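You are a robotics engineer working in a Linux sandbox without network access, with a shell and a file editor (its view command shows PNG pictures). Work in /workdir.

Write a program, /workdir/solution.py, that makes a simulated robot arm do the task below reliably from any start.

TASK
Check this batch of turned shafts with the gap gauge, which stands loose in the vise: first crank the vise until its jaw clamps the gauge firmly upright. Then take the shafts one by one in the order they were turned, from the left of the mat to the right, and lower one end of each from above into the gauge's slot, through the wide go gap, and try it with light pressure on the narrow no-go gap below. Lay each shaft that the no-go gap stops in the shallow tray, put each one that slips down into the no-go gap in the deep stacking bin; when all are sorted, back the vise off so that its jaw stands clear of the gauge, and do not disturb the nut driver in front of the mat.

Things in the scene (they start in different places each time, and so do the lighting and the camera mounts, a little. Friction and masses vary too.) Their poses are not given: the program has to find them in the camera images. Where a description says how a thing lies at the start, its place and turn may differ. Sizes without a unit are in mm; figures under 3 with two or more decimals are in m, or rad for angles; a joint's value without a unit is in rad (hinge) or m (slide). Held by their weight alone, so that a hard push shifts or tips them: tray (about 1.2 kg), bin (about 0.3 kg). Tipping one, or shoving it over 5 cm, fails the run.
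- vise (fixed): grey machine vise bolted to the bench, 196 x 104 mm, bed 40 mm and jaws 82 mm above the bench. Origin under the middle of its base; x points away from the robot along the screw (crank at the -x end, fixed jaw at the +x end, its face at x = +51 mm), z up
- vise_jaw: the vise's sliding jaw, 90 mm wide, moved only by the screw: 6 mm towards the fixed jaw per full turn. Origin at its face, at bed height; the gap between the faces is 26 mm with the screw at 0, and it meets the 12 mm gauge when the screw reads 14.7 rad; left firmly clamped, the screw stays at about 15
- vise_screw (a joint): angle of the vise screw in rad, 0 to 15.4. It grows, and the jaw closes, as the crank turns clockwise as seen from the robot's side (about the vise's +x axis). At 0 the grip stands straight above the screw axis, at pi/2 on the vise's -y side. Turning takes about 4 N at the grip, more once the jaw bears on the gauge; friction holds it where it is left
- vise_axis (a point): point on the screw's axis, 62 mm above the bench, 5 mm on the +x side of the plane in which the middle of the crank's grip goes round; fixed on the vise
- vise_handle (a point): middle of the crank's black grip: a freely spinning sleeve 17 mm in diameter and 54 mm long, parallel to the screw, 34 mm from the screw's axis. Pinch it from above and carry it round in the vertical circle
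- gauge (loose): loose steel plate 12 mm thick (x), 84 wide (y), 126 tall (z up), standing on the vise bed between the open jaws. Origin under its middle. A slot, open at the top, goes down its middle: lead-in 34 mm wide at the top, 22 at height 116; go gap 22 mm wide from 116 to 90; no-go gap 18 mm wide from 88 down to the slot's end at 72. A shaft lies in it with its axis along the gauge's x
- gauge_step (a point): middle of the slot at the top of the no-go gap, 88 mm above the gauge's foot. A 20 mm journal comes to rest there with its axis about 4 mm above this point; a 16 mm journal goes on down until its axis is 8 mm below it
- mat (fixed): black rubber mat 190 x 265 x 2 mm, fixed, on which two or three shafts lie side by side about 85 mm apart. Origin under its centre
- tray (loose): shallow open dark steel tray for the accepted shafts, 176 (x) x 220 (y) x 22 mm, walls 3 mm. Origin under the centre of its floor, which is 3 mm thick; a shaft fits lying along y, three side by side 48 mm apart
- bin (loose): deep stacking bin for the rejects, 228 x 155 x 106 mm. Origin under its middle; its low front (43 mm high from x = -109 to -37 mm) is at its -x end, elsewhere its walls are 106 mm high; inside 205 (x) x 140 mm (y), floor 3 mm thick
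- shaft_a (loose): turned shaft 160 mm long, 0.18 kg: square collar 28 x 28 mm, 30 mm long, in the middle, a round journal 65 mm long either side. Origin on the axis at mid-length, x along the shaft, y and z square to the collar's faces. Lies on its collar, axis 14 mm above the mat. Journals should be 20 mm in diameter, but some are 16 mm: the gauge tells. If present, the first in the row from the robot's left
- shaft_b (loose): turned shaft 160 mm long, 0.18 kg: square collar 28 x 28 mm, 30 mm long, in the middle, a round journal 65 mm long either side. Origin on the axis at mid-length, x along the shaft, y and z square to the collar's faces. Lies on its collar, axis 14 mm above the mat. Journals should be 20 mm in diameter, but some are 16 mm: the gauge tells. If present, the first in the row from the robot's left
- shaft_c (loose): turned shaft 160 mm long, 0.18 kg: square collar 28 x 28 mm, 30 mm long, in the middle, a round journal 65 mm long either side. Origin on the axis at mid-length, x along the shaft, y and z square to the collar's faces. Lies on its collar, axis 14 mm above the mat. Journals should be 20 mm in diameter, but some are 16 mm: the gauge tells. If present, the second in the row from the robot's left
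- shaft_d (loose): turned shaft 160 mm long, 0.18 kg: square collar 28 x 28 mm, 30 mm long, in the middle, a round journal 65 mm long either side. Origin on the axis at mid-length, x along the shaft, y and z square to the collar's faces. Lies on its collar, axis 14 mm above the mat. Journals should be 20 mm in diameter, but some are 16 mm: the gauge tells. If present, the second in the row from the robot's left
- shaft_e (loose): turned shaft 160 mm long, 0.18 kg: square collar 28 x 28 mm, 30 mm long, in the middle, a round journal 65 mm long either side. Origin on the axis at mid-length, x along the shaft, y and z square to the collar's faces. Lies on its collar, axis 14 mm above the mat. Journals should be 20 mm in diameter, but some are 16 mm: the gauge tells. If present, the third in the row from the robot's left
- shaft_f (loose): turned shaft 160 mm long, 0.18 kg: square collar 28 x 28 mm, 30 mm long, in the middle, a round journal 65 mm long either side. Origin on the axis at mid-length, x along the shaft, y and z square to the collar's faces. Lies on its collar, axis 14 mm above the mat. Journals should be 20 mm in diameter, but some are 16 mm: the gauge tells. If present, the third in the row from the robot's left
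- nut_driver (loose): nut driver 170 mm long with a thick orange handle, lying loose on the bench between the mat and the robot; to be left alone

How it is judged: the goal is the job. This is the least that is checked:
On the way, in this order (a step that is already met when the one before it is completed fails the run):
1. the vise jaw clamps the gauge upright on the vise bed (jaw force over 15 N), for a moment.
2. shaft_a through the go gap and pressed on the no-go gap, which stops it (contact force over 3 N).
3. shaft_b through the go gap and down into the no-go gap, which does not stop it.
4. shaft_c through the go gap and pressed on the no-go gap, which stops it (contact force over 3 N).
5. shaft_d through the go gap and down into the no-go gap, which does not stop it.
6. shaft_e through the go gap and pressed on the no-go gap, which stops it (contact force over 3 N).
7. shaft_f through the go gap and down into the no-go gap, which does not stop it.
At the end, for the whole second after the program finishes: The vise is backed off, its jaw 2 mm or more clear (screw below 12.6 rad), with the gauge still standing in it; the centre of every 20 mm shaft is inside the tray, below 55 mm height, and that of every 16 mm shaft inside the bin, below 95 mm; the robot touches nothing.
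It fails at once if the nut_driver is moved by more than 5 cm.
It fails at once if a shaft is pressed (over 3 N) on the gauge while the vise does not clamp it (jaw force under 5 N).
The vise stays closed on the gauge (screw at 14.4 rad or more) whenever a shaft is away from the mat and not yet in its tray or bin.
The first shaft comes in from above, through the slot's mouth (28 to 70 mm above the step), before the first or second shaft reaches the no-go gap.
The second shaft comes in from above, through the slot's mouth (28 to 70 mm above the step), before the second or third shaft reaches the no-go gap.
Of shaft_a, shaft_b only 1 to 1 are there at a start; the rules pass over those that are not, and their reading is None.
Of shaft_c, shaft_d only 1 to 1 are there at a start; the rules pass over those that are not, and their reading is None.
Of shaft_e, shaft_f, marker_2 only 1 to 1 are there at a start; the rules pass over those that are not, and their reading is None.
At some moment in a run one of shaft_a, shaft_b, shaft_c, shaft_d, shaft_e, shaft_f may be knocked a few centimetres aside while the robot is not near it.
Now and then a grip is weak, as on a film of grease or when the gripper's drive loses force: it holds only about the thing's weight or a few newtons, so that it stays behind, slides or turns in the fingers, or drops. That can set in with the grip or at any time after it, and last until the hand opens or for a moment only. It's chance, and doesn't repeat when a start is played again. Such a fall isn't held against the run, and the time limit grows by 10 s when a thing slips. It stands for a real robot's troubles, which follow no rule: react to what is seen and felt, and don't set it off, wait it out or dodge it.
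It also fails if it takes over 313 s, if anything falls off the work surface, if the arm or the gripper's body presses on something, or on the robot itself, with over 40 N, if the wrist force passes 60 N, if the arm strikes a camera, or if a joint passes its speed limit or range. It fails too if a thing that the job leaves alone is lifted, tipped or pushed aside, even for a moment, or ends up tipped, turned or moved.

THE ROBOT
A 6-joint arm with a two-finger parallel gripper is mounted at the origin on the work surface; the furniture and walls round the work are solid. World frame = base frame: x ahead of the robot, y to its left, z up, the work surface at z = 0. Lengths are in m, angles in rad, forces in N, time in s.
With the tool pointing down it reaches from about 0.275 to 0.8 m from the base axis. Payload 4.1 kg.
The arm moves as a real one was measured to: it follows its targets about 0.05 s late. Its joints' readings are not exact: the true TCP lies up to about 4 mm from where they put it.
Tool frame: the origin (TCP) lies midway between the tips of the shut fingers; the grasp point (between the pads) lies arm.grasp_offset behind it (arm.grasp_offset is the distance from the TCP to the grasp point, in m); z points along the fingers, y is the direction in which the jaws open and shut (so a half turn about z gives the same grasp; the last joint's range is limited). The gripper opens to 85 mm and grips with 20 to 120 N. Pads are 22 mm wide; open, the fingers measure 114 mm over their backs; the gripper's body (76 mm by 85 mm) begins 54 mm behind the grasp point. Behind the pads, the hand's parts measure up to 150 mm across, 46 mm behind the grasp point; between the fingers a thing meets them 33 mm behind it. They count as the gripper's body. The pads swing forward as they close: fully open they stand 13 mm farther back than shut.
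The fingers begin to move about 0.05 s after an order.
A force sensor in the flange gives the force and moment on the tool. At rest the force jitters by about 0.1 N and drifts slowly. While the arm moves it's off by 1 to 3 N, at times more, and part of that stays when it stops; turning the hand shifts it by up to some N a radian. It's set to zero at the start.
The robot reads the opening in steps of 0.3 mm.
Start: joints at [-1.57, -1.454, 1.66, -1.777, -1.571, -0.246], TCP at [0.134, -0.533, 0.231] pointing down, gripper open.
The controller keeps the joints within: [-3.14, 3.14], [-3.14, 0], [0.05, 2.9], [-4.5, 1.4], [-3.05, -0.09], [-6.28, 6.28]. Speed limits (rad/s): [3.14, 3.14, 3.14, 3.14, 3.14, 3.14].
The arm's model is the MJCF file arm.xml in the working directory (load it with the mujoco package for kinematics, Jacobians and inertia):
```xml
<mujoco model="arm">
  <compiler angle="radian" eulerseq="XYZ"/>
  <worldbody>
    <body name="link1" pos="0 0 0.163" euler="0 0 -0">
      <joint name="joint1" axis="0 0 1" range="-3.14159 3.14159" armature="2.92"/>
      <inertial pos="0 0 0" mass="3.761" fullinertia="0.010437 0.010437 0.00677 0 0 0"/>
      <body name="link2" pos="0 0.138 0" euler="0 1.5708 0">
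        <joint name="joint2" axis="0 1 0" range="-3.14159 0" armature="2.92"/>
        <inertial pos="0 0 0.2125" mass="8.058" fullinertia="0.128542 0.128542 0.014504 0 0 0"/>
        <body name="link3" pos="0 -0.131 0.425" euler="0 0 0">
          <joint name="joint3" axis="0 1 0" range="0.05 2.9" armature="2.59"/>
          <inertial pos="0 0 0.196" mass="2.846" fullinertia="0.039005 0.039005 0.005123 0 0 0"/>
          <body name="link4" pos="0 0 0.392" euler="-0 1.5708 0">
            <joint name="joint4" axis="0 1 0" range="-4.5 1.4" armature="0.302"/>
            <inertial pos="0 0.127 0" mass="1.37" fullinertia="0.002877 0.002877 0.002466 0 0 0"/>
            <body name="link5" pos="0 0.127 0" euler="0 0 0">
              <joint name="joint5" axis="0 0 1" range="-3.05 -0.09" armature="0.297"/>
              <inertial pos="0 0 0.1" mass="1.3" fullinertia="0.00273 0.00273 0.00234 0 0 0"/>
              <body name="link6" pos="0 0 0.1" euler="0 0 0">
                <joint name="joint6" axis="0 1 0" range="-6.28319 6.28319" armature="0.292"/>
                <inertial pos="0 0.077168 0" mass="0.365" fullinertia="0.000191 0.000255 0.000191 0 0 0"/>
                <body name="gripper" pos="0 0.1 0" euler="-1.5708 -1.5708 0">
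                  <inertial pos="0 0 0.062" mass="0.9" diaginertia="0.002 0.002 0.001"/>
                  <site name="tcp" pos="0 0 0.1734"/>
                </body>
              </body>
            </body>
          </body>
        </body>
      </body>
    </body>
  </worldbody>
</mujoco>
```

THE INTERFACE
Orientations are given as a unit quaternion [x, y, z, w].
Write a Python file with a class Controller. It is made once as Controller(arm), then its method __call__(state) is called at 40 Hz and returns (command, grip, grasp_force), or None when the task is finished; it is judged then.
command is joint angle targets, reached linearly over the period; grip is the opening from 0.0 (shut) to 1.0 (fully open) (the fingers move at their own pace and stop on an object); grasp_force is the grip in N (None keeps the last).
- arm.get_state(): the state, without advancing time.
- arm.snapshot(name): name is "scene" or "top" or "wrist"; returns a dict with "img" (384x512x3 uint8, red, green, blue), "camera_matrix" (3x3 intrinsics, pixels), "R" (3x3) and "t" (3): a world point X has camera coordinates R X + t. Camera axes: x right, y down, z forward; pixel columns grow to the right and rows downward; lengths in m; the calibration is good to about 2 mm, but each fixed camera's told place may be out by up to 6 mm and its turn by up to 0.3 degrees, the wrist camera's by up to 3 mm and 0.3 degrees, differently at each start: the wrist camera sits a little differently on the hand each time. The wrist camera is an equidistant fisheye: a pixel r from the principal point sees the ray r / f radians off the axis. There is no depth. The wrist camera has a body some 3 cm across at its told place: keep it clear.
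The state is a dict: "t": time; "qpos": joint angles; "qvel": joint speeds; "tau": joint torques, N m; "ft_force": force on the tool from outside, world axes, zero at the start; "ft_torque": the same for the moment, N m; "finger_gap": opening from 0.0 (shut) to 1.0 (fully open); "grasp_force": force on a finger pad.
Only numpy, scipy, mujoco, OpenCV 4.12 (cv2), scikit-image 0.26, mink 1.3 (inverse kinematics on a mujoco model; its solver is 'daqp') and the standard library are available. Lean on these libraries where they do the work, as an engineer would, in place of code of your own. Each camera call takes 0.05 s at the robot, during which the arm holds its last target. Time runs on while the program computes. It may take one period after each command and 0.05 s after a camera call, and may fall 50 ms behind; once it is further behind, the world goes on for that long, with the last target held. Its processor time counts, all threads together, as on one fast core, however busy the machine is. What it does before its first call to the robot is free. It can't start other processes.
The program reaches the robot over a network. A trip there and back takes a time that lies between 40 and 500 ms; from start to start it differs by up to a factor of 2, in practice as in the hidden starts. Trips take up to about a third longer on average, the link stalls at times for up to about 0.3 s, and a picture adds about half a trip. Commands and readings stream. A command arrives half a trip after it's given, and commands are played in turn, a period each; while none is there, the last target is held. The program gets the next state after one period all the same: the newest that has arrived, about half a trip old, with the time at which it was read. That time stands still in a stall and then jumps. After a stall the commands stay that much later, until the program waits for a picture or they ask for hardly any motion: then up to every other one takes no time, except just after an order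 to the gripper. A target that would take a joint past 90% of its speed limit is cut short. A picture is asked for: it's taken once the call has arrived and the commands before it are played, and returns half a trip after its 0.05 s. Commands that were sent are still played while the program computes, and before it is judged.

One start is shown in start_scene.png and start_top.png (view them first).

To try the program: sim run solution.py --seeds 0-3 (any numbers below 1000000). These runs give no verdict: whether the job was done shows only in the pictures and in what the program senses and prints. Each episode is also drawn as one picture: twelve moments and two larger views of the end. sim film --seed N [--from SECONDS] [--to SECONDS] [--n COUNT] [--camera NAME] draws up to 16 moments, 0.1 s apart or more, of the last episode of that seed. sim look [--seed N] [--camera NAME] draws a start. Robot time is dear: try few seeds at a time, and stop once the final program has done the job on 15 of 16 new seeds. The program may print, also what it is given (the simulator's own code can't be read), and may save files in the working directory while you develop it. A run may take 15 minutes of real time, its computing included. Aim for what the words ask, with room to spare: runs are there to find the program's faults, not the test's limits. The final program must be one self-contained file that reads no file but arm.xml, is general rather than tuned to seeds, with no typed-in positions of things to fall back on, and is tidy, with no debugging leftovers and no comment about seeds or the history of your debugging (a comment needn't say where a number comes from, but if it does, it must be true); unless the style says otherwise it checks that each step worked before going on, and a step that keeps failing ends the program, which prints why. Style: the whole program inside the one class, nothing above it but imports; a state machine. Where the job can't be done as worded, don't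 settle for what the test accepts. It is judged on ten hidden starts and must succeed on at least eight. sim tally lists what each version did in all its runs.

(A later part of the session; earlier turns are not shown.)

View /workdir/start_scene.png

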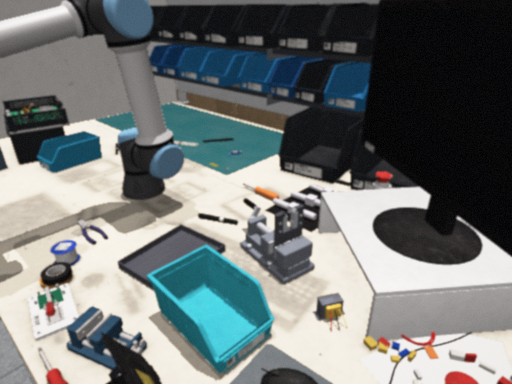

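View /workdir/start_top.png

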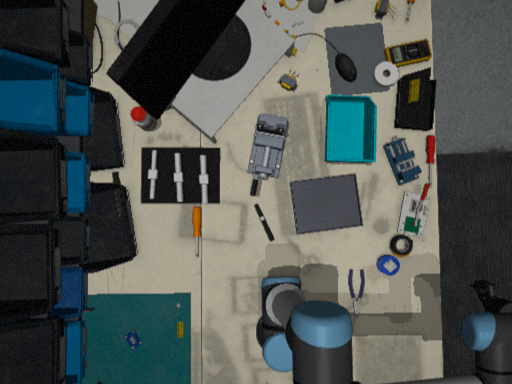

    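def move(self, position, attitude=None, speed=0.25):
        """A smooth, straight move at this mean speed or less."""
        start, first = self.goal, self.attitude
        path = position - start
        swing = np.zeros(3) if attitude is None else attitude - first
        length = np.linalg.norm(path)
        seconds = max(length / speed, np.linalg.norm(swing) / 1.1, 2.2 * np.sqrt(length), 0.05)
        for u in np.linspace(0, 1, int(seconds / self.DT) + 2)[1:]:
            u = u * u * (3 - 2 * u)
            self.aim(start + u * path, first + u * swing)
            yield

    def feel(self, position, speed, limit):
        """Creeps to position, never far ahead of the readings; True if stopped by a force over limit."""
        for _ in range(int((4 * np.linalg.norm(position - self.goal) / speed + 3) / self.DT)):
            if np.linalg.norm(self.force()) > limit:
                break
            if np.linalg.norm(position - self.tcp) < 5e-4:
                return False
            rest = position - self.goal
            if np.linalg.norm(self.goal - self.tcp) < 0.2 * speed:
                self.aim(self.goal + rest * min(1.0, speed * self.DT / (np.linalg.norm(rest) + 1e-9)))
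            yield
        self.aim(self.tcp)
        yield from self.settle()
        return True

    def settle(self):
        for _ in range(60):
            yield
            if np.abs(self.now['qpos'] - self.ik.q).max() < 7e-4 and np.abs(self.now['qvel']).max() < 0.02:
                return

    def tare(self):
        yield from self.settle()
        readings = []
        for _ in range(6):
            yield
            readings.append(self.now['ft_force'])
        self.force_zero = np.mean(readings, axis=0)

    def fingers(self, width, force=None):
        """Orders an opening and waits until the fingers have reached it or stopped."""
        self.grip = width / self.STROKE
        self.grip_force = force or self.grip_force
        start, last, still = self.gap(), self.gap(), 0
        for tick in range(120):
            yield
            if self.fresh:
                still = still + 1 if abs(self.gap() - last) < 1e-4 else 0
                last = self.gap()
            if abs(last - width) < 0.001 or (still >= 6 and (abs(last - start) > 0.001 or tick > 40)):
                return

    # ------------------------------------------------------------------ grasp planning

    def block_top(self, pose, x0, x1, y0, y1, top):
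        xs, ys = (np.linspace(a, b, int((b - a) / 0.005) + 2) for a, b in ((x0, x1), (y0, y1)))
        return np.array([(x, y, top) for x in xs for y in ys]) @ self.turn(pose[3]).T + pose[:3]

    def shaft_top(self, shaft):
        journals = [(x, shaft[5] * np.cos(a), shaft[5] * np.sin(a))
                    for x in np.linspace(-0.08, 0.08, 41) for a in np.linspace(0, np.pi, 7)]
        collar = [(x, y, 0.014) for x in np.linspace(-0.015, 0.015, 7) for y in np.linspace(-0.014, 0.014, 7)]
        return np.array(journals + collar) @ self.turn(*shaft[3:5]).T + shaft[:3]

    def obstacles(self, view):
        """Points on the tops of all that the hand must miss."""
        tops = [self.block_top(self.vise, *block) for block in self.VISE_BLOCKS]
        for pose, (x, y), wall, top in ((self.tray, self.TRAY / 2, 0.003, 0.022), (self.bin, self.BIN / 2, 0.008, 0.106)):
            tops += [self.block_top(pose, *strip, top) for strip in (
                (-x, wall - x, -y, y), (x - wall, x, -y, y), (-x, x, -y, wall - y), (-x, x, y - wall, y))]
        tops.append(self.block_top(np.zeros(4), 0.25, 0.7, self.LEFT_LIMIT + 0.005, self.LEFT_LIMIT + 0.02, 0.07))
        tops += [self.shaft_top(s) for s in self.waiting + self.in_tray]
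        return np.vstack(tops + [self.loose_things(view, sign) for sign in (-1, 1)])

    def clearance(self, points, position, attitude, opening):
        """Least distance from points to the hand and to the space it comes down through."""
        rotation, half = self.hand(attitude), opening / 2
        x, y, z = ((points - position) @ rotation).T
        parts = ((0.0, 0.011, half + 0.008, 0.0), (0.0, 0.013, half + 0.015, 0.012),   # middle in x, half length,
                 (0.0, 0.019, half + 0.022, 0.036), (0.0, 0.02, half + 0.033, 0.05),   # half width, distance back
                 (0.0, 0.02, 0.07, 0.068), (0.0, 0.038, 0.043, 0.072), (0.067, 0.018, 0.027, 0.125))
        return min(np.maximum.reduce([np.abs(x - middle) - length, np.abs(y) - width, z + back]).min(initial=1.0)
                   for middle, length, width, back in parts)

    def plan_grasp(self, shaft, points):
        """The plainest grasp with room round it: (position, attitude, opening, place along the tool's x)."""
        points = points[np.linalg.norm(points[:, :2] - shaft[:2], axis=1) < 0.16]
        yaw, pitch = shaft[3], np.clip(shaft[4], -0.6, 0.6)
        if abs(yaw) > np.pi / 2:
            yaw, pitch = yaw - np.pi * np.sign(yaw), -pitch
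        axis = self.turn(*shaft[3:5])[:, 0]
        journal_places = itertools.product((0.03, -0.03, 0.045, -0.045, 0.06, -0.06, 0.07, -0.07),
                                           (0.0, 0.2, -0.2, 0.4, -0.4), (0.007, 0.003))
        best = (-np.inf, None)
        for (along, roll, depth), flip, play in itertools.product(
                [(0.0, 0.0, self.HOLD_DEPTH), *journal_places], (0, 1), (0.018, 0.011, 0.006)):
            cost = (0.002 * bool(along) + 0.012 * abs(along) + 0.002 * abs(roll) + 0.0008 * flip
                    + 0.08 * (0.018 - play) + 0.15 * (self.HOLD_DEPTH - depth))
            if 0.004 - cost < best[0]:
                continue
            attitude = np.array([yaw - flip * np.copysign(np.pi, yaw), pitch * (1 - 2 * flip), roll])
            rotation = self.hand(attitude)
            position = shaft[:3] + along * axis + depth * rotation[:, 2]
            opening = play + (2 * shaft[5] if along else 0.028)
            over_bench = position[2] - self.vise[2] - np.abs(rotation[2, :2]) @ (0.011, opening / 2 + 0.008)
            room = min(self.clearance(points, position, attitude, opening), over_bench, 0.004)
            score = room - cost + self.rng.normal(0, 3e-4) * self.failures['pick']
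            if score > best[0]:
                best = (score, room, (position, attitude, opening, along * np.sign(axis @ rotation[:, 0])))
        self.note('grasp', best)
        if best[1] < -0.003:
            raise self.Fault('there is no room for the fingers round the shaft', 'search')
        return best[2]

    def roomiest(self, spots, attitude, tops):
        """The first of the spots that leaves a shaft and the fingers on it ample room, else the best; and its room."""
        points = np.vstack([np.ones((1, 3)), *tops])

        def room(spot):
            x, y, _ = np.abs((points - spot) @ self.turn(attitude[0])).T
            return min(np.maximum(x - 0.085, y - 0.014).min(), np.maximum(x - 0.02, y - 0.034).min(), 0.025)

        spot = max(spots, key=room)
        return spot, room(spot)

    @staticmethod
    def seen_again(known, shafts):
        nearest = min(shafts, key=lambda s: np.linalg.norm(s[:3] - known[:3]), default=known)
        return nearest if np.linalg.norm(nearest[:3] - known[:3]) < 0.065 else known

    def lies_in_tray(self, shaft):
        ends = [shaft[:3] + x * self.turn(*shaft[3:5])[:, 0] for x in (-0.075, 0.075)]
        return shaft[2] < self.tray[2] + 0.045 and all(self.inside(self.tray, self.TRAY, end) for end in ends)

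    # ------------------------------------------------------------------ pictures

    def look(self, camera='wrist'):
        yield from self.settle()
        view = dict(self.arm.snapshot(camera), fisheye=camera == 'wrist', tcp=self.tcp, tool=self.tool)
        yield
        return self.prepare(view)

    def prepare(self, view):
        """Adds the camera's centre, the log brightness, and the tint, which shadows hardly change."""
        image = view['img'].astype(np.float32)
        red, green, blue = cv2.split(np.log(cv2.GaussianBlur(image, (0, 0), 1.0) + 20))
        view['log'] = np.log(cv2.GaussianBlur(image.mean(axis=2), (0, 0), 0.7) + 25)
        view['tint'] = np.dstack([red - blue, 2 * green - red - blue])
        view['shade'] = np.dstack([view['log'], 2 * np.clip(view['tint'], -0.3, 0.3)])
        view['eye'] = -view['R'].T @ view['t']
        if view['fisheye']:
            view['eye'] += view['tool'] @ self.camera_shift
        return view

    @staticmethod
    def project(view, points):
        ray = (points - view['eye']) @ view['R'].T
        if view['fisheye']:
            off = np.hypot(ray[..., 0], ray[..., 1]) + 1e-12
            scale = np.arctan2(off, ray[..., 2]) / off
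        else:
            scale = 1 / ray[..., 2]
        matrix = view['camera_matrix']
        return ray[..., :2] * scale[..., None] * matrix[0, 0] + matrix[:2, 2]

    @staticmethod
    def sample(image, pixels):
        flat = pixels.reshape(-1, pixels.shape[-2], 2).astype(np.float32)
        values = cv2.remap(image, flat, None, cv2.INTER_LINEAR, borderMode=cv2.BORDER_REPLICATE)
        return values.reshape(pixels.shape[:-1] + image.shape[2:])

    @staticmethod
    def unhidden(pixels):
        """Which pixels of a wrist picture are in the frame and not covered by the open hand."""
        column, row = pixels[..., 0], pixels[..., 1]
        return (column > 3) & (column < 508) & (row > 3) & (row < np.where(np.abs(column - 272) < 72, 300, 230))

    def plan(self, view, image, centre, yaw, half_size, cell):
        """The image laid flat on the level plane through centre, rows along yaw; and its cells' places."""
        u, v = (np.arange(-half, half, cell) for half in half_size)
        axes = self.turn(yaw)
        points = centre + u[:, None, None] * axes[:, 0] + v[None, :, None] * axes[:, 1]
        return self.sample(image, self.project(view, points)), points

    @staticmethod
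    def box(image, cell, x0, x1, y0, y1):
        """Mean of a plan over a rectangle placed relative to each of its cells."""
        width, height = max(round((y1 - y0) / cell), 1), max(round((x1 - x0) / cell), 1)
        offset = np.float32([[1, 0, round(y0 / cell) + width // 2], [0, 1, round(x0 / cell) + height // 2]])
        return cv2.warpAffine(cv2.blur(image, (width, height)), offset, image.shape[::-1],
                              flags=cv2.WARP_INVERSE_MAP | cv2.INTER_NEAREST)

    # ------------------------------------------------------------------ fitting models to edges

    @staticmethod
    def lines(*segments):
        """Points and tangents along segments given as (start, end, count)."""
        starts, ends, counts = (np.array(column) for column in zip(*segments))
        spans = np.repeat(ends - starts, counts, axis=0)
        steps = np.concatenate([np.arange(count) / (count - 1) for count in counts])
        return (np.repeat(starts, counts, axis=0) + steps[:, None] * spans,
                spans / np.linalg.norm(spans, axis=1, keepdims=True))

    @staticmethod
    def flanks(eye, centre, radius, spans):
        """Outline, as seen from eye, of a cylinder along x through centre = (y, z)."""
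        sight = eye[1:] - centre
        near = radius / np.linalg.norm(sight)
        sight = sight / np.linalg.norm(sight)
        segments = []
        for side in (-1, 1):
            y, z = centre + radius * (near * sight + side * np.sqrt(1 - near ** 2) * sight[::-1] * [-1, 1])
            segments += [((a, y, z), (b, y, z), count) for a, b, count in spans]
        return segments

    def placed(self, pose, edges, view, *params):
        """World points and tangents of edges(eye, *params), which are given in a fixture's frame."""
        rotation = self.turn(pose[3])
        points, tangents = edges(self.within(pose, view['eye']), *params)
        return points @ rotation.T + pose[:3], tangents @ rotation.T

    def normals(self, view, points, tangents):
        pixels = self.project(view, points)
        along = self.project(view, points + 1e-4 * tangents) - pixels
        return pixels, along[..., ::-1] * [1, -1] / np.linalg.norm(along, axis=-1, keepdims=True)

    def edge_strength(self, view, points, tangents, width):
        """From 0 to 1, how clearly the picture has edges within width pixels of the points."""
        pixels, across = self.normals(view, points, tangents)
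        step = self.sample(view['shade'], pixels + width * across) - self.sample(view['shade'], pixels - width * across)
        return np.minimum(np.linalg.norm(step, axis=-1) / 0.25, 1.0).mean(axis=-1)

    def fit(self, views, edges, guess, spread, reaches=(5, 3, 2, 2), hand_hides=True):
        """Adjusts the parameters of edges(params, view) until they lie on the edges in the views.

        Returns the parameters and the share of the model's points that found an edge.
        """
        guess, spread = np.array(guess, float), np.array(spread, float)
        shift = np.zeros(len(guess))
        for reach in reaches:
            steps = np.arange(-reach - 0.5, reach + 0.51, 0.25)
            offsets = steps[2:-2]
            matches, total = [], 0
            for view in views:
                pixels, across = self.normals(view, *edges(guess + shift * spread, view))
                profile = self.sample(view['shade'], pixels[:, None] + steps[:, None] * across[:, None])
                slope = np.linalg.norm(profile[:, 4:] - profile[:, :-4], axis=2)
                best = (slope * np.exp(-0.5 * (offsets / reach) ** 2)).argmax(axis=1)
                seen = self.unhidden(pixels) | (not hand_hides)
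                found = seen & (slope[np.arange(len(best)), best] > 0.035) & (best > 0) & (best < len(offsets) - 1)
                matches.append((view, found, across[found], (pixels + offsets[best, None] * across)[found]))
                total += seen.sum()

            def misfit(u):
                return np.concatenate([
                    ((self.project(view, edges(guess + u * spread, view)[0][found]) - target) * across).sum(axis=1)
                    for view, found, across, target in matches] + [0.5 * u])

            result = least_squares(misfit, shift, loss='cauchy', f_scale=reach / 4, max_nfev=4)
            shift = result.x
        return guess + shift * spread, (np.abs(result.fun[:-len(guess)]) < 1).sum() / max(total, 1)

    def fit_fixture(self, views, edges, pose, slack):
        """Searches up to slack round a fixture's rough pose for its edges, then fits them."""
        steps = np.arange(-slack, slack + 1e-6, 0.002)
        shifts = np.array([(x, y, 0, 0) for x in steps for y in steps])
        best = (-1, pose)
        for yaw in np.arange(-8 * slack, 8 * slack + 1e-6, 0.025):
            points, tangents = self.placed(pose + (0, 0, 0, yaw), edges, views[0])
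            score = self.edge_strength(views[0], points + shifts[:, None, :3], tangents, 1.5)
            if score.max() > best[0]:
                best = (score.max(), pose + (0, 0, 0, yaw) + shifts[score.argmax()])
        return self.fit(views, lambda p, view: self.placed(p, edges, view), best[1], (0.003, 0.003, 0.002, 0.03))

    def vise_edges(self, eye):
        """Tops of the jaws, the end block and the base, and the flanks of the screw."""
        segments = [((0.091, -0.04, 0.081), (0.091, 0.04, 0.081), 24)]
        segments += [((x, -0.022, 0.0773), (x, 0.022, 0.0773), 14) for x in (-0.0755, -0.0946)]
        for s in (-1, 1):
            segments += [((0.062, s * 0.0453, 0.081), (0.087, s * 0.0453, 0.081), 10),
                         ((0.001, s * 0.0453, 0.081), (0.022, s * 0.0453, 0.081), 10),
                         ((-0.078, s * 0.028, 0.0773), (-0.092, s * 0.028, 0.0773), 6),
                         ((-0.094, s * 0.052, 0.0138), (-0.07, s * 0.052, 0.0138), 6),
                         ((-0.05, s * 0.052, 0.0138), (-0.025, s * 0.052, 0.0138), 6),
                         ((-0.098, s * 0.04, 0.0138), (-0.098, s * 0.049, 0.0138), 4)]
        return self.lines(*segments, *self.flanks(eye, (0, self.CRANK_Z), 0.0078, [(-0.068, -0.02, 14)]))

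    def tray_edges(self, _eye):
        x, y = self.TRAY / 2
        return self.lines(*[((s * x, -0.1, 0.022), (s * x, 0.1, 0.022), 25) for s in (-1, 1)],
                          *[((-0.08, s * y, 0.022), (0.08, s * y, 0.022), 25) for s in (-1, 1)])

    def bin_edges(self, _eye):
        """The high part of the rim. The bin's frame here has its x towards the low front."""
        x, y = self.BIN / 2
        return self.lines(((-x, -0.07, 0.106), (-x, 0.07, 0.106), 25),
                          *[((-0.105, s * y, 0.106), (0.03, s * y, 0.106), 25) for s in (-1, 1)])

    def shaft_edges(self, shaft, view, journals=(-1, 1)):
        rotation, radius = self.turn(*shaft[3:5]), shaft[5]
        eye = (view['eye'] - shaft[:3]) @ rotation
        segments = self.flanks(eye, np.zeros(2), radius, [(s * 0.024, s * 0.076, 14) for s in journals])
        sight = radius * eye[1:] / np.linalg.norm(eye[1:])
        across = 0.35 * sight[::-1] * [-1, 1]
        for s in journals:
            segments.append(((s * 0.08, *(0.96 * sight - across)), (s * 0.08, *(0.96 * sight + across)), 6))
        for s in (-1, 1):
            segments += [((s * 0.015, -0.011, 0.014), (s * 0.015, 0.011, 0.014), 6),
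                         ((-0.012, s * 0.014, 0.014), (0.012, s * 0.014, 0.014), 6)]
        points, tangents = self.lines(*segments)
        return points @ rotation.T + shaft[:3], tangents @ rotation.T

    # ------------------------------------------------------------------ finding things

    def find_layout(self, top):
        """Rough poses of the bin, the mat, the tray and the vise in the top camera's picture."""
        cell, found = 0.003, []

        def teal_block(plan):
            return (2.5 * self.box(plan, cell, -0.107, 0.107, -0.077, 0.077)
                    - 1.5 * self.box(plan, cell, -0.13, 0.13, -0.1, 0.1))

        def dark_rectangle(size):
            def score(plan):
                dx, dy = (np.clip(8 * slope, -1, 1) for slope in np.gradient(plan))
                x, y = size / 2
                sides = [self.box(dx, cell, x, x, -y, y), -self.box(dx, cell, -x, -x, -y, y),
                         self.box(dy, cell, -x, x, y, y), -self.box(dy, cell, -x, x, -y, -y)]
                return (np.mean(sides, axis=0) + np.min(sides, axis=0)) / 2
            return score

        def vise_pattern(plan):
            """A bluish body with the dark gauge and the light screw on it."""
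            pattern = np.zeros((81, 45, 2), np.float32)
            for x0, x1, half, shade in ((-0.098, 0.094, 0.049, -0.4), (0.032, 0.056, 0.043, -1.2),
                                        (-0.11, -0.01, 0.007, 0.0)):
                rows, columns = slice(40 + round(x0 / cell), 40 + round(x1 / cell)), round(half / cell)
                pattern[rows, 22 - columns:23 + columns] = (shade, 1)
            score = 0
            for channel, coarse in ((0, 5), (1, 15)):
                seen, wanted = (cv2.GaussianBlur(a, (0, 0), 1) - cv2.GaussianBlur(a, (0, 0), coarse)
                                for a in (plan[..., channel], pattern[..., channel]))
                score += cv2.matchTemplate(np.pad(seen, ((40, 40), (22, 22))), wanted, cv2.TM_CCOEFF_NORMED) / 2
            return score

        def locate(name, image, height, scorer, right=-1.0, left=1.0):
            best = (0.35, None)
            for yaw in np.radians(np.arange(-39, 40, 3)):
                plan, points = self.plan(top, image, np.array([0.5, 0, height]), yaw, (0.42, 0.6), cell)
                x, y = points[..., 0], points[..., 1]
                allowed = (np.abs(np.hypot(x, y) - 0.54) < 0.25) & (x > 0.2) & (y > right) & (y < left)
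                for pose, size in zip(found, (self.BIN, self.MAT, self.TRAY)):
                    allowed &= (np.abs(self.within(pose, points))[..., :2] > size / 2 + 0.04).any(axis=2)
                score = np.where(allowed, scorer(plan), -1)
                peak = np.unravel_index(score.argmax(), score.shape)
                if score[peak] > best[0]:
                    best = (score[peak], np.array([x[peak], y[peak], 0, yaw]))
            if best[1] is None:
                raise self.Fault(f'the top camera does not show the {name}')
            found.append(best[1])

        red, green, blue = cv2.split(top['img'].astype(np.float32))
        log = np.log((red + green + blue) / 3 + 10)
        bluish = np.log((blue + 20) / (red + 20))
        bluish = np.minimum(bluish, np.median(bluish[log > np.median(log)]) + 0.25)
        locate('bin', np.clip((green - red) / (green + 20), 0, 1), 0.09, teal_block)
        locate('mat', log, 0.0, dark_rectangle(self.MAT))
        locate('tray', log, 0.02, dark_rectangle(self.TRAY))
        locate('vise', np.dstack([log, bluish]), 0.06, vise_pattern, *sorted((found[0][1], found[1][1])))
        self.note('layout', *found)
        return found

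    def calibrate(self, views):
        """Finds how the wrist camera sits on the hand from the outline of the open finger pads."""
        self.camera_shift = np.zeros(3)
        mean = self.prepare(dict(views[0], img=np.mean([view['img'] for view in views], axis=0)))
        segments, tip = [], -0.0175
        for s in (-1, 1):
            segments += [((0.011, s * y, tip - 0.002), (0.011, s * y, tip - 0.031), 16) for y in (0.0448, 0.0501)]
            segments += [((0.011, s * 0.0458, tip), (0.011, s * 0.0491, tip), 8),
                         ((0.008, s * 0.0425, tip), (-0.009, s * 0.0425, tip), 10),
                         ((-0.011, s * 0.0425, tip - 0.002), (-0.011, s * 0.0425, tip - 0.014), 8)]
        points, tangents = self.lines(*segments)

        def pads(shift, view):
            return (points - shift) @ view['tool'].T + view['tcp'], tangents @ view['tool'].T

        steps = np.arange(-0.0045, 0.0046, 0.0005)
        shifts = np.array([(x, y, z) for x in steps for y in steps for z in steps[::2]])
        guess = shifts[self.edge_strength(mean, *pads(shifts[:, None], mean), 1.0).argmax()]
        shift, share = self.fit([mean], pads, guess, [0.002] * 3, (2, 2), hand_hides=False)
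        self.note('camera', shift, share)
        if share < 0.45:
            raise self.Fault('the wrist camera does not see the finger pads')
        self.camera_shift = shift
        for view in views:
            self.prepare(view)

    def crank_point(self, angle):
        """(y, z) of the grip in the vise's frame."""
        return np.array([-self.CRANK_R * np.sin(angle), self.CRANK_Z + self.CRANK_R * np.cos(angle)])

    def find_screw(self, views):
        """The screw's angle: the black grip gives it within a turn, the sliding jaw gives the turn."""
        def darkness(angle):
            axis = np.array([self.at(self.vise, x, *self.crank_point(angle)) for x in np.linspace(-0.17, -0.128, 12)])
            score = 0
            for view in views:
                across = np.cross(axis[-1] - axis[0], view['eye'] - axis[0])
                across /= np.linalg.norm(across)
                shade = [self.sample(view['log'], self.project(view, axis + d * across)).mean()
                         for d in (-0.011, -0.006, 0.006, 0.011)]
                score += min(shade[0] - shade[1], 0.7) + min(shade[3] - shade[2], 0.7)
            return score

        def grip(params, view):
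            return self.placed(self.vise, lambda eye: self.lines(
                *self.flanks(eye, self.crank_point(params[0]), 0.0084, [(-0.163, -0.135, 14)])), view)

        def jaw_back(params, view):
            x = params[0] * self.JAW_PER_RAD - 0.0144
            return self.placed(self.vise, lambda eye: self.lines(((x, -0.04, 0.081), (x, 0.04, 0.081), 30)), view)

        (angle,), share = self.fit(views, grip, [max(np.arange(0, 2 * np.pi, 0.04), key=darkness)], [0.1])
        by_jaw = max(np.arange(-2, 17.5, 0.25),
                     key=lambda a: sum(self.edge_strength(view, *jaw_back([a], view), 0.7) for view in views))
        (by_jaw,), _ = self.fit(views, jaw_back, [by_jaw], [2.0], (2, 2))
        angle += 2 * np.pi * round((by_jaw - angle) / (2 * np.pi))
        self.note('screw', angle, by_jaw, share)
        if share < 0.45 or abs(angle - by_jaw) > 2.3:
            raise self.Fault('the crank and the jaw cannot be made out', 'find_vise' if self.gauge_y is None else None)
        return angle

    def find_gauge(self, view, around, slack):
        """Sideways place in the vise of the upright gauge, from its top; and the share of edges found."""
        def top(_eye, y, dx):
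            segments = []
            for s in (-1, 1):
                segments += [((0.0405 + dx, y + s * 0.0418, z), (0.0495 + dx, y + s * 0.0418, z), 10)]
                segments += [((x + dx, y + s * 0.024, z), (x + dx, y + s * 0.04, z), 6) for x in (0.039, 0.051)]
            return self.lines(*segments)

        def edges(params, view):
            return self.placed(self.vise, top, view, *params)

        z = self.GAUGE_TOP
        guess = max(itertools.product(np.arange(around - slack, around + slack, 0.0004), (0.0, -0.0015, -0.003)),
                    key=lambda params: self.edge_strength(view, *edges(params, view), 1.0))
        (y, dx), share = self.fit([view], edges, guess, (0.002, 0.001), (2, 2))
        self.note('gauge', y, dx, share)
        return y, share

    def learn_steel(self, view):
        """Learns the shafts' tint in this light: they are the light, colourless things on the mat."""
        plan, _ = self.plan(view, np.dstack([view['log'], view['tint']]), self.mat[:3] + 0.01 * self.UP,
                            self.mat[3], self.MAT / 2 - 0.02, 0.001)
        mat = np.percentile(plan[..., 0], 40)
        light = (plan[..., 0] > mat + 0.35) & (np.abs(plan[..., 1]) < 0.3)
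        tints = plan[cv2.erode(light.astype(np.uint8), np.ones((5, 5))) > 0][:, 1:]
        if len(tints) < 500:
            raise self.Fault('no shafts are seen on the mat')
        tints = tints[np.linalg.norm(tints - np.median(tints, axis=0), axis=1) < 0.09]
        self.steel_look = (tints.mean(axis=0), np.linalg.inv(np.cov(tints.T) + 0.014 ** 2 * np.eye(2)), mat)

    def steel(self, view):
        """From 0 to 1, how much each pixel looks like a shaft."""
        mean, precision, mat = self.steel_look
        off = view['tint'] - mean
        distance = ((off @ precision) * off).sum(axis=2)
        steel = np.exp(-(distance / 7) ** 2) * np.clip((view['log'] - mat - 0.15) / 0.2, 0, 1)
        return np.where(self.unhidden(np.dstack(np.meshgrid(range(512), range(384)))), steel, 0.2).astype(np.float32)

    def steel_in_bin(self, view):
        """How much of the bin's floor is covered, in shafts."""
        plan, _ = self.plan(view, view['tint'][..., 0].copy(), self.bin[:3] + 0.02 * self.UP, self.bin[3],
                            (0.095, 0.06), 0.001)
        self.note('cover', (plan > -0.25).sum() / 2900)
        return (plan > -0.25).sum() / 2900

    def loose_things(self, view, sign):
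        """Points on top of what is strongly orange (sign 1) or blue (sign -1) on and about the mat."""
        plan, points = self.plan(view, view['tint'], self.mat[:3] + 0.012 * self.UP, self.mat[3],
                                 (0.28, 0.2) if sign > 0 else self.MAT / 2, 0.003)
        coloured = (sign * plan[..., 0] > 0.5) & self.unhidden(self.project(view, points))
        return points[coloured] + 0.008 * self.UP

    def find_shafts(self, views, centre, radius, heights):
        """All shafts within radius of centre; heights are the levels at which they are first looked for."""
        maps = [self.steel(view) for view in views]
        cell, starts = 0.003, []
        for (view, steel), height, yaw in itertools.product(
                zip(views[:2], maps), heights, np.arange(-np.pi / 2, np.pi / 2, 0.12)):
            plan, points = self.plan(view, steel, centre + height * self.UP, yaw, (radius + 0.06,) * 2, cell)
            parts = [self.box(plan, cell, x, x + 0.051, -0.006, 0.006) - self.box(plan, cell, x, x + 0.051, y, y + 0.006)
                     for x in (-0.072, 0.021) for y in (-0.018, 0.012)]
            score = (2 * np.mean(parts, axis=0) + np.min(parts, axis=0)
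                     + self.box(plan, cell, -0.015, 0.015, -0.015, 0.015)) / 4
            peaks = ((score == cv2.dilate(score, np.ones((7, 7)))) & (score > 0.3) & (points[..., 1] < self.LEFT_LIMIT)
                     & (np.linalg.norm(points[..., :2] - centre[:2], axis=2) < radius))
            starts += [(value, np.array([*point, yaw, 0.0])) for value, point in zip(score[peaks], points[peaks])]

        shafts = []
        rough = [self.settle_shaft(views, maps, start) for start in self.distinct(starts, 0.012)[:16]]
        for pose in self.distinct([item for item in rough if item[0] > 0.25], 0.014):
            shaft, share = self.fit_shaft(views, (*pose, 0.009))
            score = self.shaft_scores(views, maps, shaft[None])[0]
            self.note('  shaft', shaft, score, share)
            if share > 0.45 and score > 0.3 and 0.007 < shaft[5] < 0.0115:
                shafts.append((score + share, shaft))
        return self.distinct(shafts, 0.014)

    def distinct(self, scored, distance):
        """The poses of (score, pose) pairs, best first, without those whose middle lies on a better one."""
        kept = []
        for _, pose in sorted(scored, key=lambda item: -item[0]):
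            offsets = [np.abs((pose[:3] - other[:3]) @ self.turn(*other[3:5])) for other in kept]
            if not any(x < 0.1 and np.hypot(y, z) < distance for x, y, z in offsets):
                kept.append(pose)
        return kept

    def shaft_scores(self, views, maps, poses):
        """For each pose, how much more the views look like steel inside a shaft than just outside it."""
        journal = np.r_[np.linspace(-0.076, -0.022, 7), np.linspace(0.022, 0.076, 7)]
        inside = [(x, y) for x in journal for y in (-0.0055, 0.0055)] + list(
            itertools.product((-0.01, 0, 0.01), (-0.0115, 0.0115)))
        outside = [(x, y) for x in journal for y in (-0.015, 0.015)] + list(
            itertools.product((-0.09, -0.086, 0.086, 0.09), (-0.004, 0.004)))
        x, y = np.array(inside + outside).T
        yaw, pitch = poses[:, 3:4], poses[:, 4:5]
        points = poses[:, None, :3] + np.dstack([x * np.cos(yaw) * np.cos(pitch) - y * np.sin(yaw),
                                                 x * np.sin(yaw) * np.cos(pitch) + y * np.cos(yaw), -x * np.sin(pitch)])
        values = np.mean([self.sample(steel, self.project(view, points)) for view, steel in zip(views, maps)], axis=0)
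        sunk = poses[:, 2] - np.maximum(0.08 * np.abs(np.sin(poses[:, 4])), 0.005) < self.vise[2] + 0.003
        return values[:, :len(inside)].mean(axis=1) - 0.8 * values[:, len(inside):].mean(axis=1) - sunk

    def settle_shaft(self, views, maps, pose):
        """Climbs to the best score near a pose by the cross-entropy method: (score, pose)."""
        sight = (views[0]['eye'] - pose[:3]) / np.linalg.norm(views[0]['eye'] - pose[:3])
        poses = pose + self.rng.normal(size=(400, 5)) * (0.007, 0.007, 0.002, 0.07, 0.2)
        poses[:, :3] += self.rng.normal(0, 0.018, (400, 1)) * sight
        poses[0] = pose
        for _ in range(7):
            scores = self.shaft_scores(views, maps, poses)
            elite = poses[np.argsort(-scores)[:30]]
            poses = np.vstack([elite, self.rng.multivariate_normal(elite.mean(axis=0), 1.6 * np.cov(elite.T), 200)])
        return scores.max(), elite[0]

    def fit_shaft(self, views, guess):
        return self.fit(views, self.shaft_edges, guess, (0.003, 0.003, 0.004, 0.03, 0.06, 0.001), (4, 3, 2))

    def in_hand(self, view):
        """The held shaft's pose, or None if it does not sit squarely in the fingers."""
        yaw = np.arctan2(view['tool'][1, 0], view['tool'][0, 0])
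        expected = np.array([*(view['tcp'] + self.HOLD_DEPTH * self.UP), yaw, 0.0,
                             0.0101 if self.shaft[5] > 0.009 else 0.0081])
        held, share = self.fit([view], lambda shaft, v: self.shaft_edges(shaft, v, (1,)), expected,
                               (0.004, 0.0005, 0.003, 0.004, 0.04, 5e-5), (7, 4, 2, 2), hand_hides=False)
        x, _, z = self.within(expected, held[:3])
        self.note('held', self.within(expected, held[:3]), held[3:] - expected[3:], share, self.gap())
        square = (share > 0.45 and 0.024 < self.gap() < 0.0295 and abs(x) < 0.008 and abs(held[4]) < 0.07
                  and abs(z - 0.05 * held[4]) < 0.004)
        return held if square else None
E
sed -i 's/s.zero=np.zeros(3); //; s/-s.zero/-s.force_zero/; s/isinstance(v,(np.ndarray,float,int))/isinstance(v,(np.ndarray,float,int)) or k in ("steel_look","waiting","in_tray")/' dev/wrap.txt
cat > dev/a.py <<'E'
from off import *
ims=[]
for n,sets,held,tb in (('e3_0',((27,28,29),(35,36,37)),((13,.01),(14,.01),(15,.01),(16,.01),(17,.01),(25,.008),(26,.008)),(39,40)),('e3_1',((27,28,29),),((13,.008),(15,.008),(16,.008),(17,.008),(25,.01),(26,.01)),(32,33))):
    c,V,d=load(n);c.mat[2]=c.tray[2]=c.bin[2]=c.vise[2]
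    c.calibrate(V[1:4]);print(c.fit_fixture(V[1:4],c.vise_edges,c.vise,.02),c.vise);c.find_screw(V[1:4]);c.find_screw(V[4:7]);c.find_gauge(V[4],0,.016)
    c.learn_steel(V[11]);print(c.steel_look)
    for S,cen,H in [(S,c.vise[:3],(.016,.06,.11)) for S in sets]+[((11,9),c.mat[:3],(.016,)),((31,29),c.mat[:3],(.016,))]:
        t=time.time();F=c.find_shafts([V[i] for i in S],cen,.21,H);print(len(F),time.time()-t)
        ims.append(draw(c,V[S[0]],[c.shaft_edges(s,V[S[0]])[0] for s in F],1))
    for i,r in held:
        c.shaft=np.array([0,0,0,0,0,r]);c.now={'finger_gap':V[i]['gap']/.085};c.in_hand(V[i])
    for i,e,p in ((tb[0],c.tray_edges,c.tray),(tb[1],c.bin_edges,c.bin)):
        q,s=c.fit_fixture([V[i]],e,p,.02);print(p,q,s);ims.append(draw(c,V[i],[c.placed(q,e,V[i])[0]],1))
    c.steel_in_bin(V[tb[1]])
    ims.append(cv2.cvtColor((c.steel(V[29])*255).astype('u1'),cv2.COLOR_GRAY2BGR))
grid(ims,4)
E
python dev/a.py
```

View /workdir/dev/m.png

```text
camera [ 0.0004 -0.0002  0.0001] 0.8103448275862069
(array([ 0.6336, -0.0234,  0.0021,  0.2086]), np.float64(0.7821782178217822)) [ 0.6336 -0.0234  0.0024  0.2099]
screw 4.282881341547932 4.5554269171696244 1.0
screw 14.971923430623118 15.248665783381153 1.0
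gauge -0.0014155970435314638 0.00022482486174874562 0.8181818181818182
(array([0.0285, 0.0017], dtype=float32), array([[3235.5309,  106.9909],
       [ 106.9909, 4992.204 ]]), np.float32(4.4862247))
  shaft [ 0.6246 -0.0263  0.11    0.2143 -0.2512  0.0079] 0.8717282 0.7798507462686567
  shaft [ 0.5254  0.2361  0.0158 -0.0221  0.0169  0.01  ] 0.91947514 0.9125475285171103
  shaft [ 0.6752 -0.0158  0.0978  0.1481  0.5311  0.0094] 0.38243702 0.3458333333333333
  shaft [ 0.631   0.2332  0.0179 -0.0335 -0.0539  0.0101] 0.38109255 0.42911877394636017
  shaft [0.6896 0.2488 0.0376 0.5958 0.3588 0.0076] 0.2837631 0.14146341463414633
  shaft [ 0.4662 -0.1507  0.0453  0.066  -0.519   0.0108] 0.31659427 0.3559322033898305
  shaft [ 0.6793  0.1787  0.1147 -0.877  -0.1974  0.0073] 0.28250414 0.373134328358209
  shaft [ 0.5446  0.1389  0.112  -0.4017 -0.3406  0.0071] 0.28576902 0.3481781376518219
2 1.0693316459655762
  shaft [0.5822 0.0405 0.0176 0.1159 0.0063 0.0085] 0.8548881 0.7427536231884058
  shaft [ 0.6247 -0.0262  0.1102  0.214  -0.2533  0.0079] 0.8744748 0.7790262172284644
  shaft [ 0.6231 -0.018   0.1312  0.0454  0.1907  0.0081] 0.51526374 0.42962962962962964
  shaft [ 0.6414 -0.0233  0.0945  0.1884  0.1543  0.009 ] 0.4849529 0.34600760456273766
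  shaft [ 0.6195 -0.0144  0.0765  0.421   0.2696  0.0077] 0.43564743 0.40942028985507245
  shaft [ 0.6157  0.0284  0.0117 -0.1262  0.0519  0.0089] 0.36785558 0.3007246376811594
  shaft [ 0.6727  0.2553  0.0094  0.8544 -0.0225  0.0096] -0.5830888 0.3017241379310345
  shaft [0.6635 0.2424 0.0408 0.8943 0.2237 0.0106] 0.31268382 0.21658986175115208
2 1.1172878742218018
  shaft [ 0.5294  0.2358  0.017  -0.0331 -0.0036  0.0102] 0.97115374 0.8695652173913043
  shaft [ 0.5156  0.3146  0.0162 -0.0961 -0.0026  0.0083] 0.9680354 0.8641304347826086
  shaft [ 0.5127  0.3956  0.0157 -0.0908 -0.0037  0.0101] 0.96170086 0.8967391304347826
  shaft [0.6604 0.2521 0.0322 1.0135 0.2033 0.0113] 0.39556074 0.31007751937984496
  shaft [ 0.6566  0.2053  0.0546 -1.1992  0.6275  0.0089] 0.3062719 0.15
  shaft [ 0.6619  0.2057  0.0287 -1.3547  0.2762  0.0085] 0.27145562 0.10227272727272728
  shaft [ 0.6775  0.412   0.0438 -1.6995 -0.3252  0.0085] 0.21934861 0.4811320754716981
  shaft [0.6463 0.2695 0.0188 0.6448 0.0238 0.0089] 0.23341322 0.2647058823529412
3 0.5063316822052002
  shaft [ 0.5294  0.2358  0.0169 -0.0336 -0.0034  0.0102] 0.9708702 0.875
  shaft [0.6606 0.2525 0.0295 1.0216 0.2455 0.0113] 0.40110385 0.3046875
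  shaft [ 0.668   0.2616  0.0395  1.0226 -0.346   0.0078] 0.37421277 0.39805825242718446
  shaft [ 0.6483  0.2151  0.0622 -1.1247  0.7232  0.0126] 0.36096993 0.15527950310559005
  shaft [ 0.6772  0.4108  0.0417 -1.7499 -0.3336  0.0105] 0.26920468 0.4326923076923077
  shaft [ 0.6438  0.2562  0.0431  0.442  -0.4712  0.0086] 0.26004624 0.24603174603174602
1 0.42143940925598145
held [-0.0001  0.     -0.0004] [ 0.0072 -0.021   0.    ] 0.8448275862068966 0.02600263466042155
held [-0.0003  0.     -0.001 ] [ 0.0035 -0.0132 -0.    ] 0.7931034482758621 0.025728922716627637
held [-0.0001  0.0006 -0.0005] [ 0.0013 -0.0167 -0.0002] 0.8275862068965517 0.025728922716627637
held [-0.0001  0.0005 -0.0002] [-0.0011 -0.0148 -0.0002] 0.8103448275862069 0.025728922716627637
held [ 0.      0.0001 -0.001 ] [-0.0046 -0.0042 -0.0005] 0.8448275862068966 0.025728922716627637
held [-0.0004  0.001  -0.0008] [-0.0046 -0.0009 -0.    ] 0.7931034482758621 0.025728922716627637
held [-0.0004  0.0005 -0.0008] [-0.0006 -0.0074 -0.0001] 0.7931034482758621 0.025728922716627637
[ 0.438  -0.2496  0.0024  0.0524] [ 0.4357 -0.2497  0.0007  0.0391] 0.99
[ 0.6716 -0.2223  0.0024 -0.0524] [ 0.6773 -0.2228  0.0041 -0.0261] 1.0
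cover 0.0
camera [-0.0015 -0.0006 -0.0027] 0.8706896551724138
(array([ 0.6239, -0.0066,  0.0023, -0.0811]), np.float64(0.8836633663366337)) [ 0.6239 -0.0068  0.0027 -0.0829]
screw 6.0467935162735325 5.744331436648664 1.0
screw 14.919592421732595 14.938186933442962 1.0
gauge 0.00036904527068054013 -0.0006280506371448916 0.9772727272727273
(array([ 0.0229, -0.0003], dtype=float32), array([[ 1391.7638, -1060.8991],
       [-1060.8991,  4458.7698]]), np.float32(4.0970783))
  shaft [ 0.551   0.1936  0.0188  0.9076 -0.0314  0.0078] 0.935817 0.9018867924528302
  shaft [ 0.6181 -0.0063  0.1183 -0.0799 -0.3349  0.0097] 0.8007555 0.8223938223938224
  shaft [0.5524 0.1886 0.0273 0.9654 0.0842 0.0079] 0.8087154 0.6844106463878327
  shaft [ 0.6556 -0.191   0.0228  0.0508 -0.0054  0.0072] 0.57425195 0.7538461538461538
  shaft [ 0.5538 -0.002   0.0694 -0.0716 -0.8576  0.009 ] 0.431805 0.38405797101449274
  shaft [ 0.6491 -0.1853  0.0341 -0.0695  0.2114  0.0071] 0.42255557 0.5037878787878788
  shaft [ 0.6688  0.2461  0.0097  0.856  -0.0037  0.0084] -0.70037067 0.2625482625482625
  shaft [ 0.7058  0.1403  0.1357 -0.954  -0.4212  0.0089] 0.25584736 0.2926829268292683
  shaft [ 0.6555  0.0298  0.0275  0.0448 -0.0994  0.0105] 0.22174197 0.28846153846153844
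3 1.1638123989105225
  shaft [ 0.5401  0.2348  0.0183  0.1546 -0.0074  0.008 ] 0.9619585 0.9269662921348315
  shaft [ 0.5312  0.3269  0.0174  0.0744 -0.0035  0.0102] 0.9139022 0.9069767441860465
  shaft [ 0.5112  0.4079  0.0164  0.1338 -0.0058  0.008 ] 0.8562395 0.9130434782608695
  shaft [ 0.5678  0.4292  0.0152  0.4164 -0.1917  0.0075] -0.6356265 0.2826086956521739
  shaft [ 0.519   0.3847  0.0525 -1.4405 -0.6535  0.0093] -0.6800213 0.44021739130434784
  shaft [0.6491 0.2272 0.0744 1.1236 0.7139 0.0091] 0.381356 0.18292682926829268
  shaft [0.7099 0.4076 0.0452 1.1568 0.2776 0.0129] 0.25619256 0.44047619047619047
3 0.4850194454193115
  shaft [ 0.5523  0.1947  0.0191  0.9059 -0.0378  0.0079] 0.9229552 0.842391304347826
  shaft [ 0.6718  0.2599  0.0327  0.9617 -0.0871  0.0102] 0.2963679 0.30434782608695654
  shaft [0.7155 0.4151 0.0382 1.1691 0.3174 0.0112] 0.2507112 0.4588235294117647
1 0.3380153179168701
held [-0.0003  0.0001 -0.0005] [-0.001  -0.0242 -0.0001] 0.896551724137931 0.025728922716627637
held [ 0.0012 -0.0004  0.0022] [ 0.0151 -0.0468 -0.0006] 0.896551724137931 0.025728922716627637
held [-0.0004  0.0002 -0.0003] [-0.0023 -0.0229 -0.0006] 0.7931034482758621 0.025728922716627637
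held [-0.0006  0.0002 -0.0007] [ 0.0007 -0.0158 -0.0005] 0.8620689655172413 0.025728922716627637
held [0.001  0.0006 0.0002] [ 0.0012 -0.0259 -0.0001] 0.6206896551724138 0.025728922716627637
held [-0.0007  0.     -0.0027] [-0.0035 -0.0264 -0.0006] 0.8103448275862069 0.025728922716627637
[ 0.4078 -0.2115  0.0027 -0.0524] [ 0.407  -0.2168 -0.0024 -0.0314] 0.98
[ 0.6545 -0.1962  0.0027  0.0524] [ 0.6616 -0.2007  0.004   0.052 ] 1.0
cover 1.0182758620689656
```

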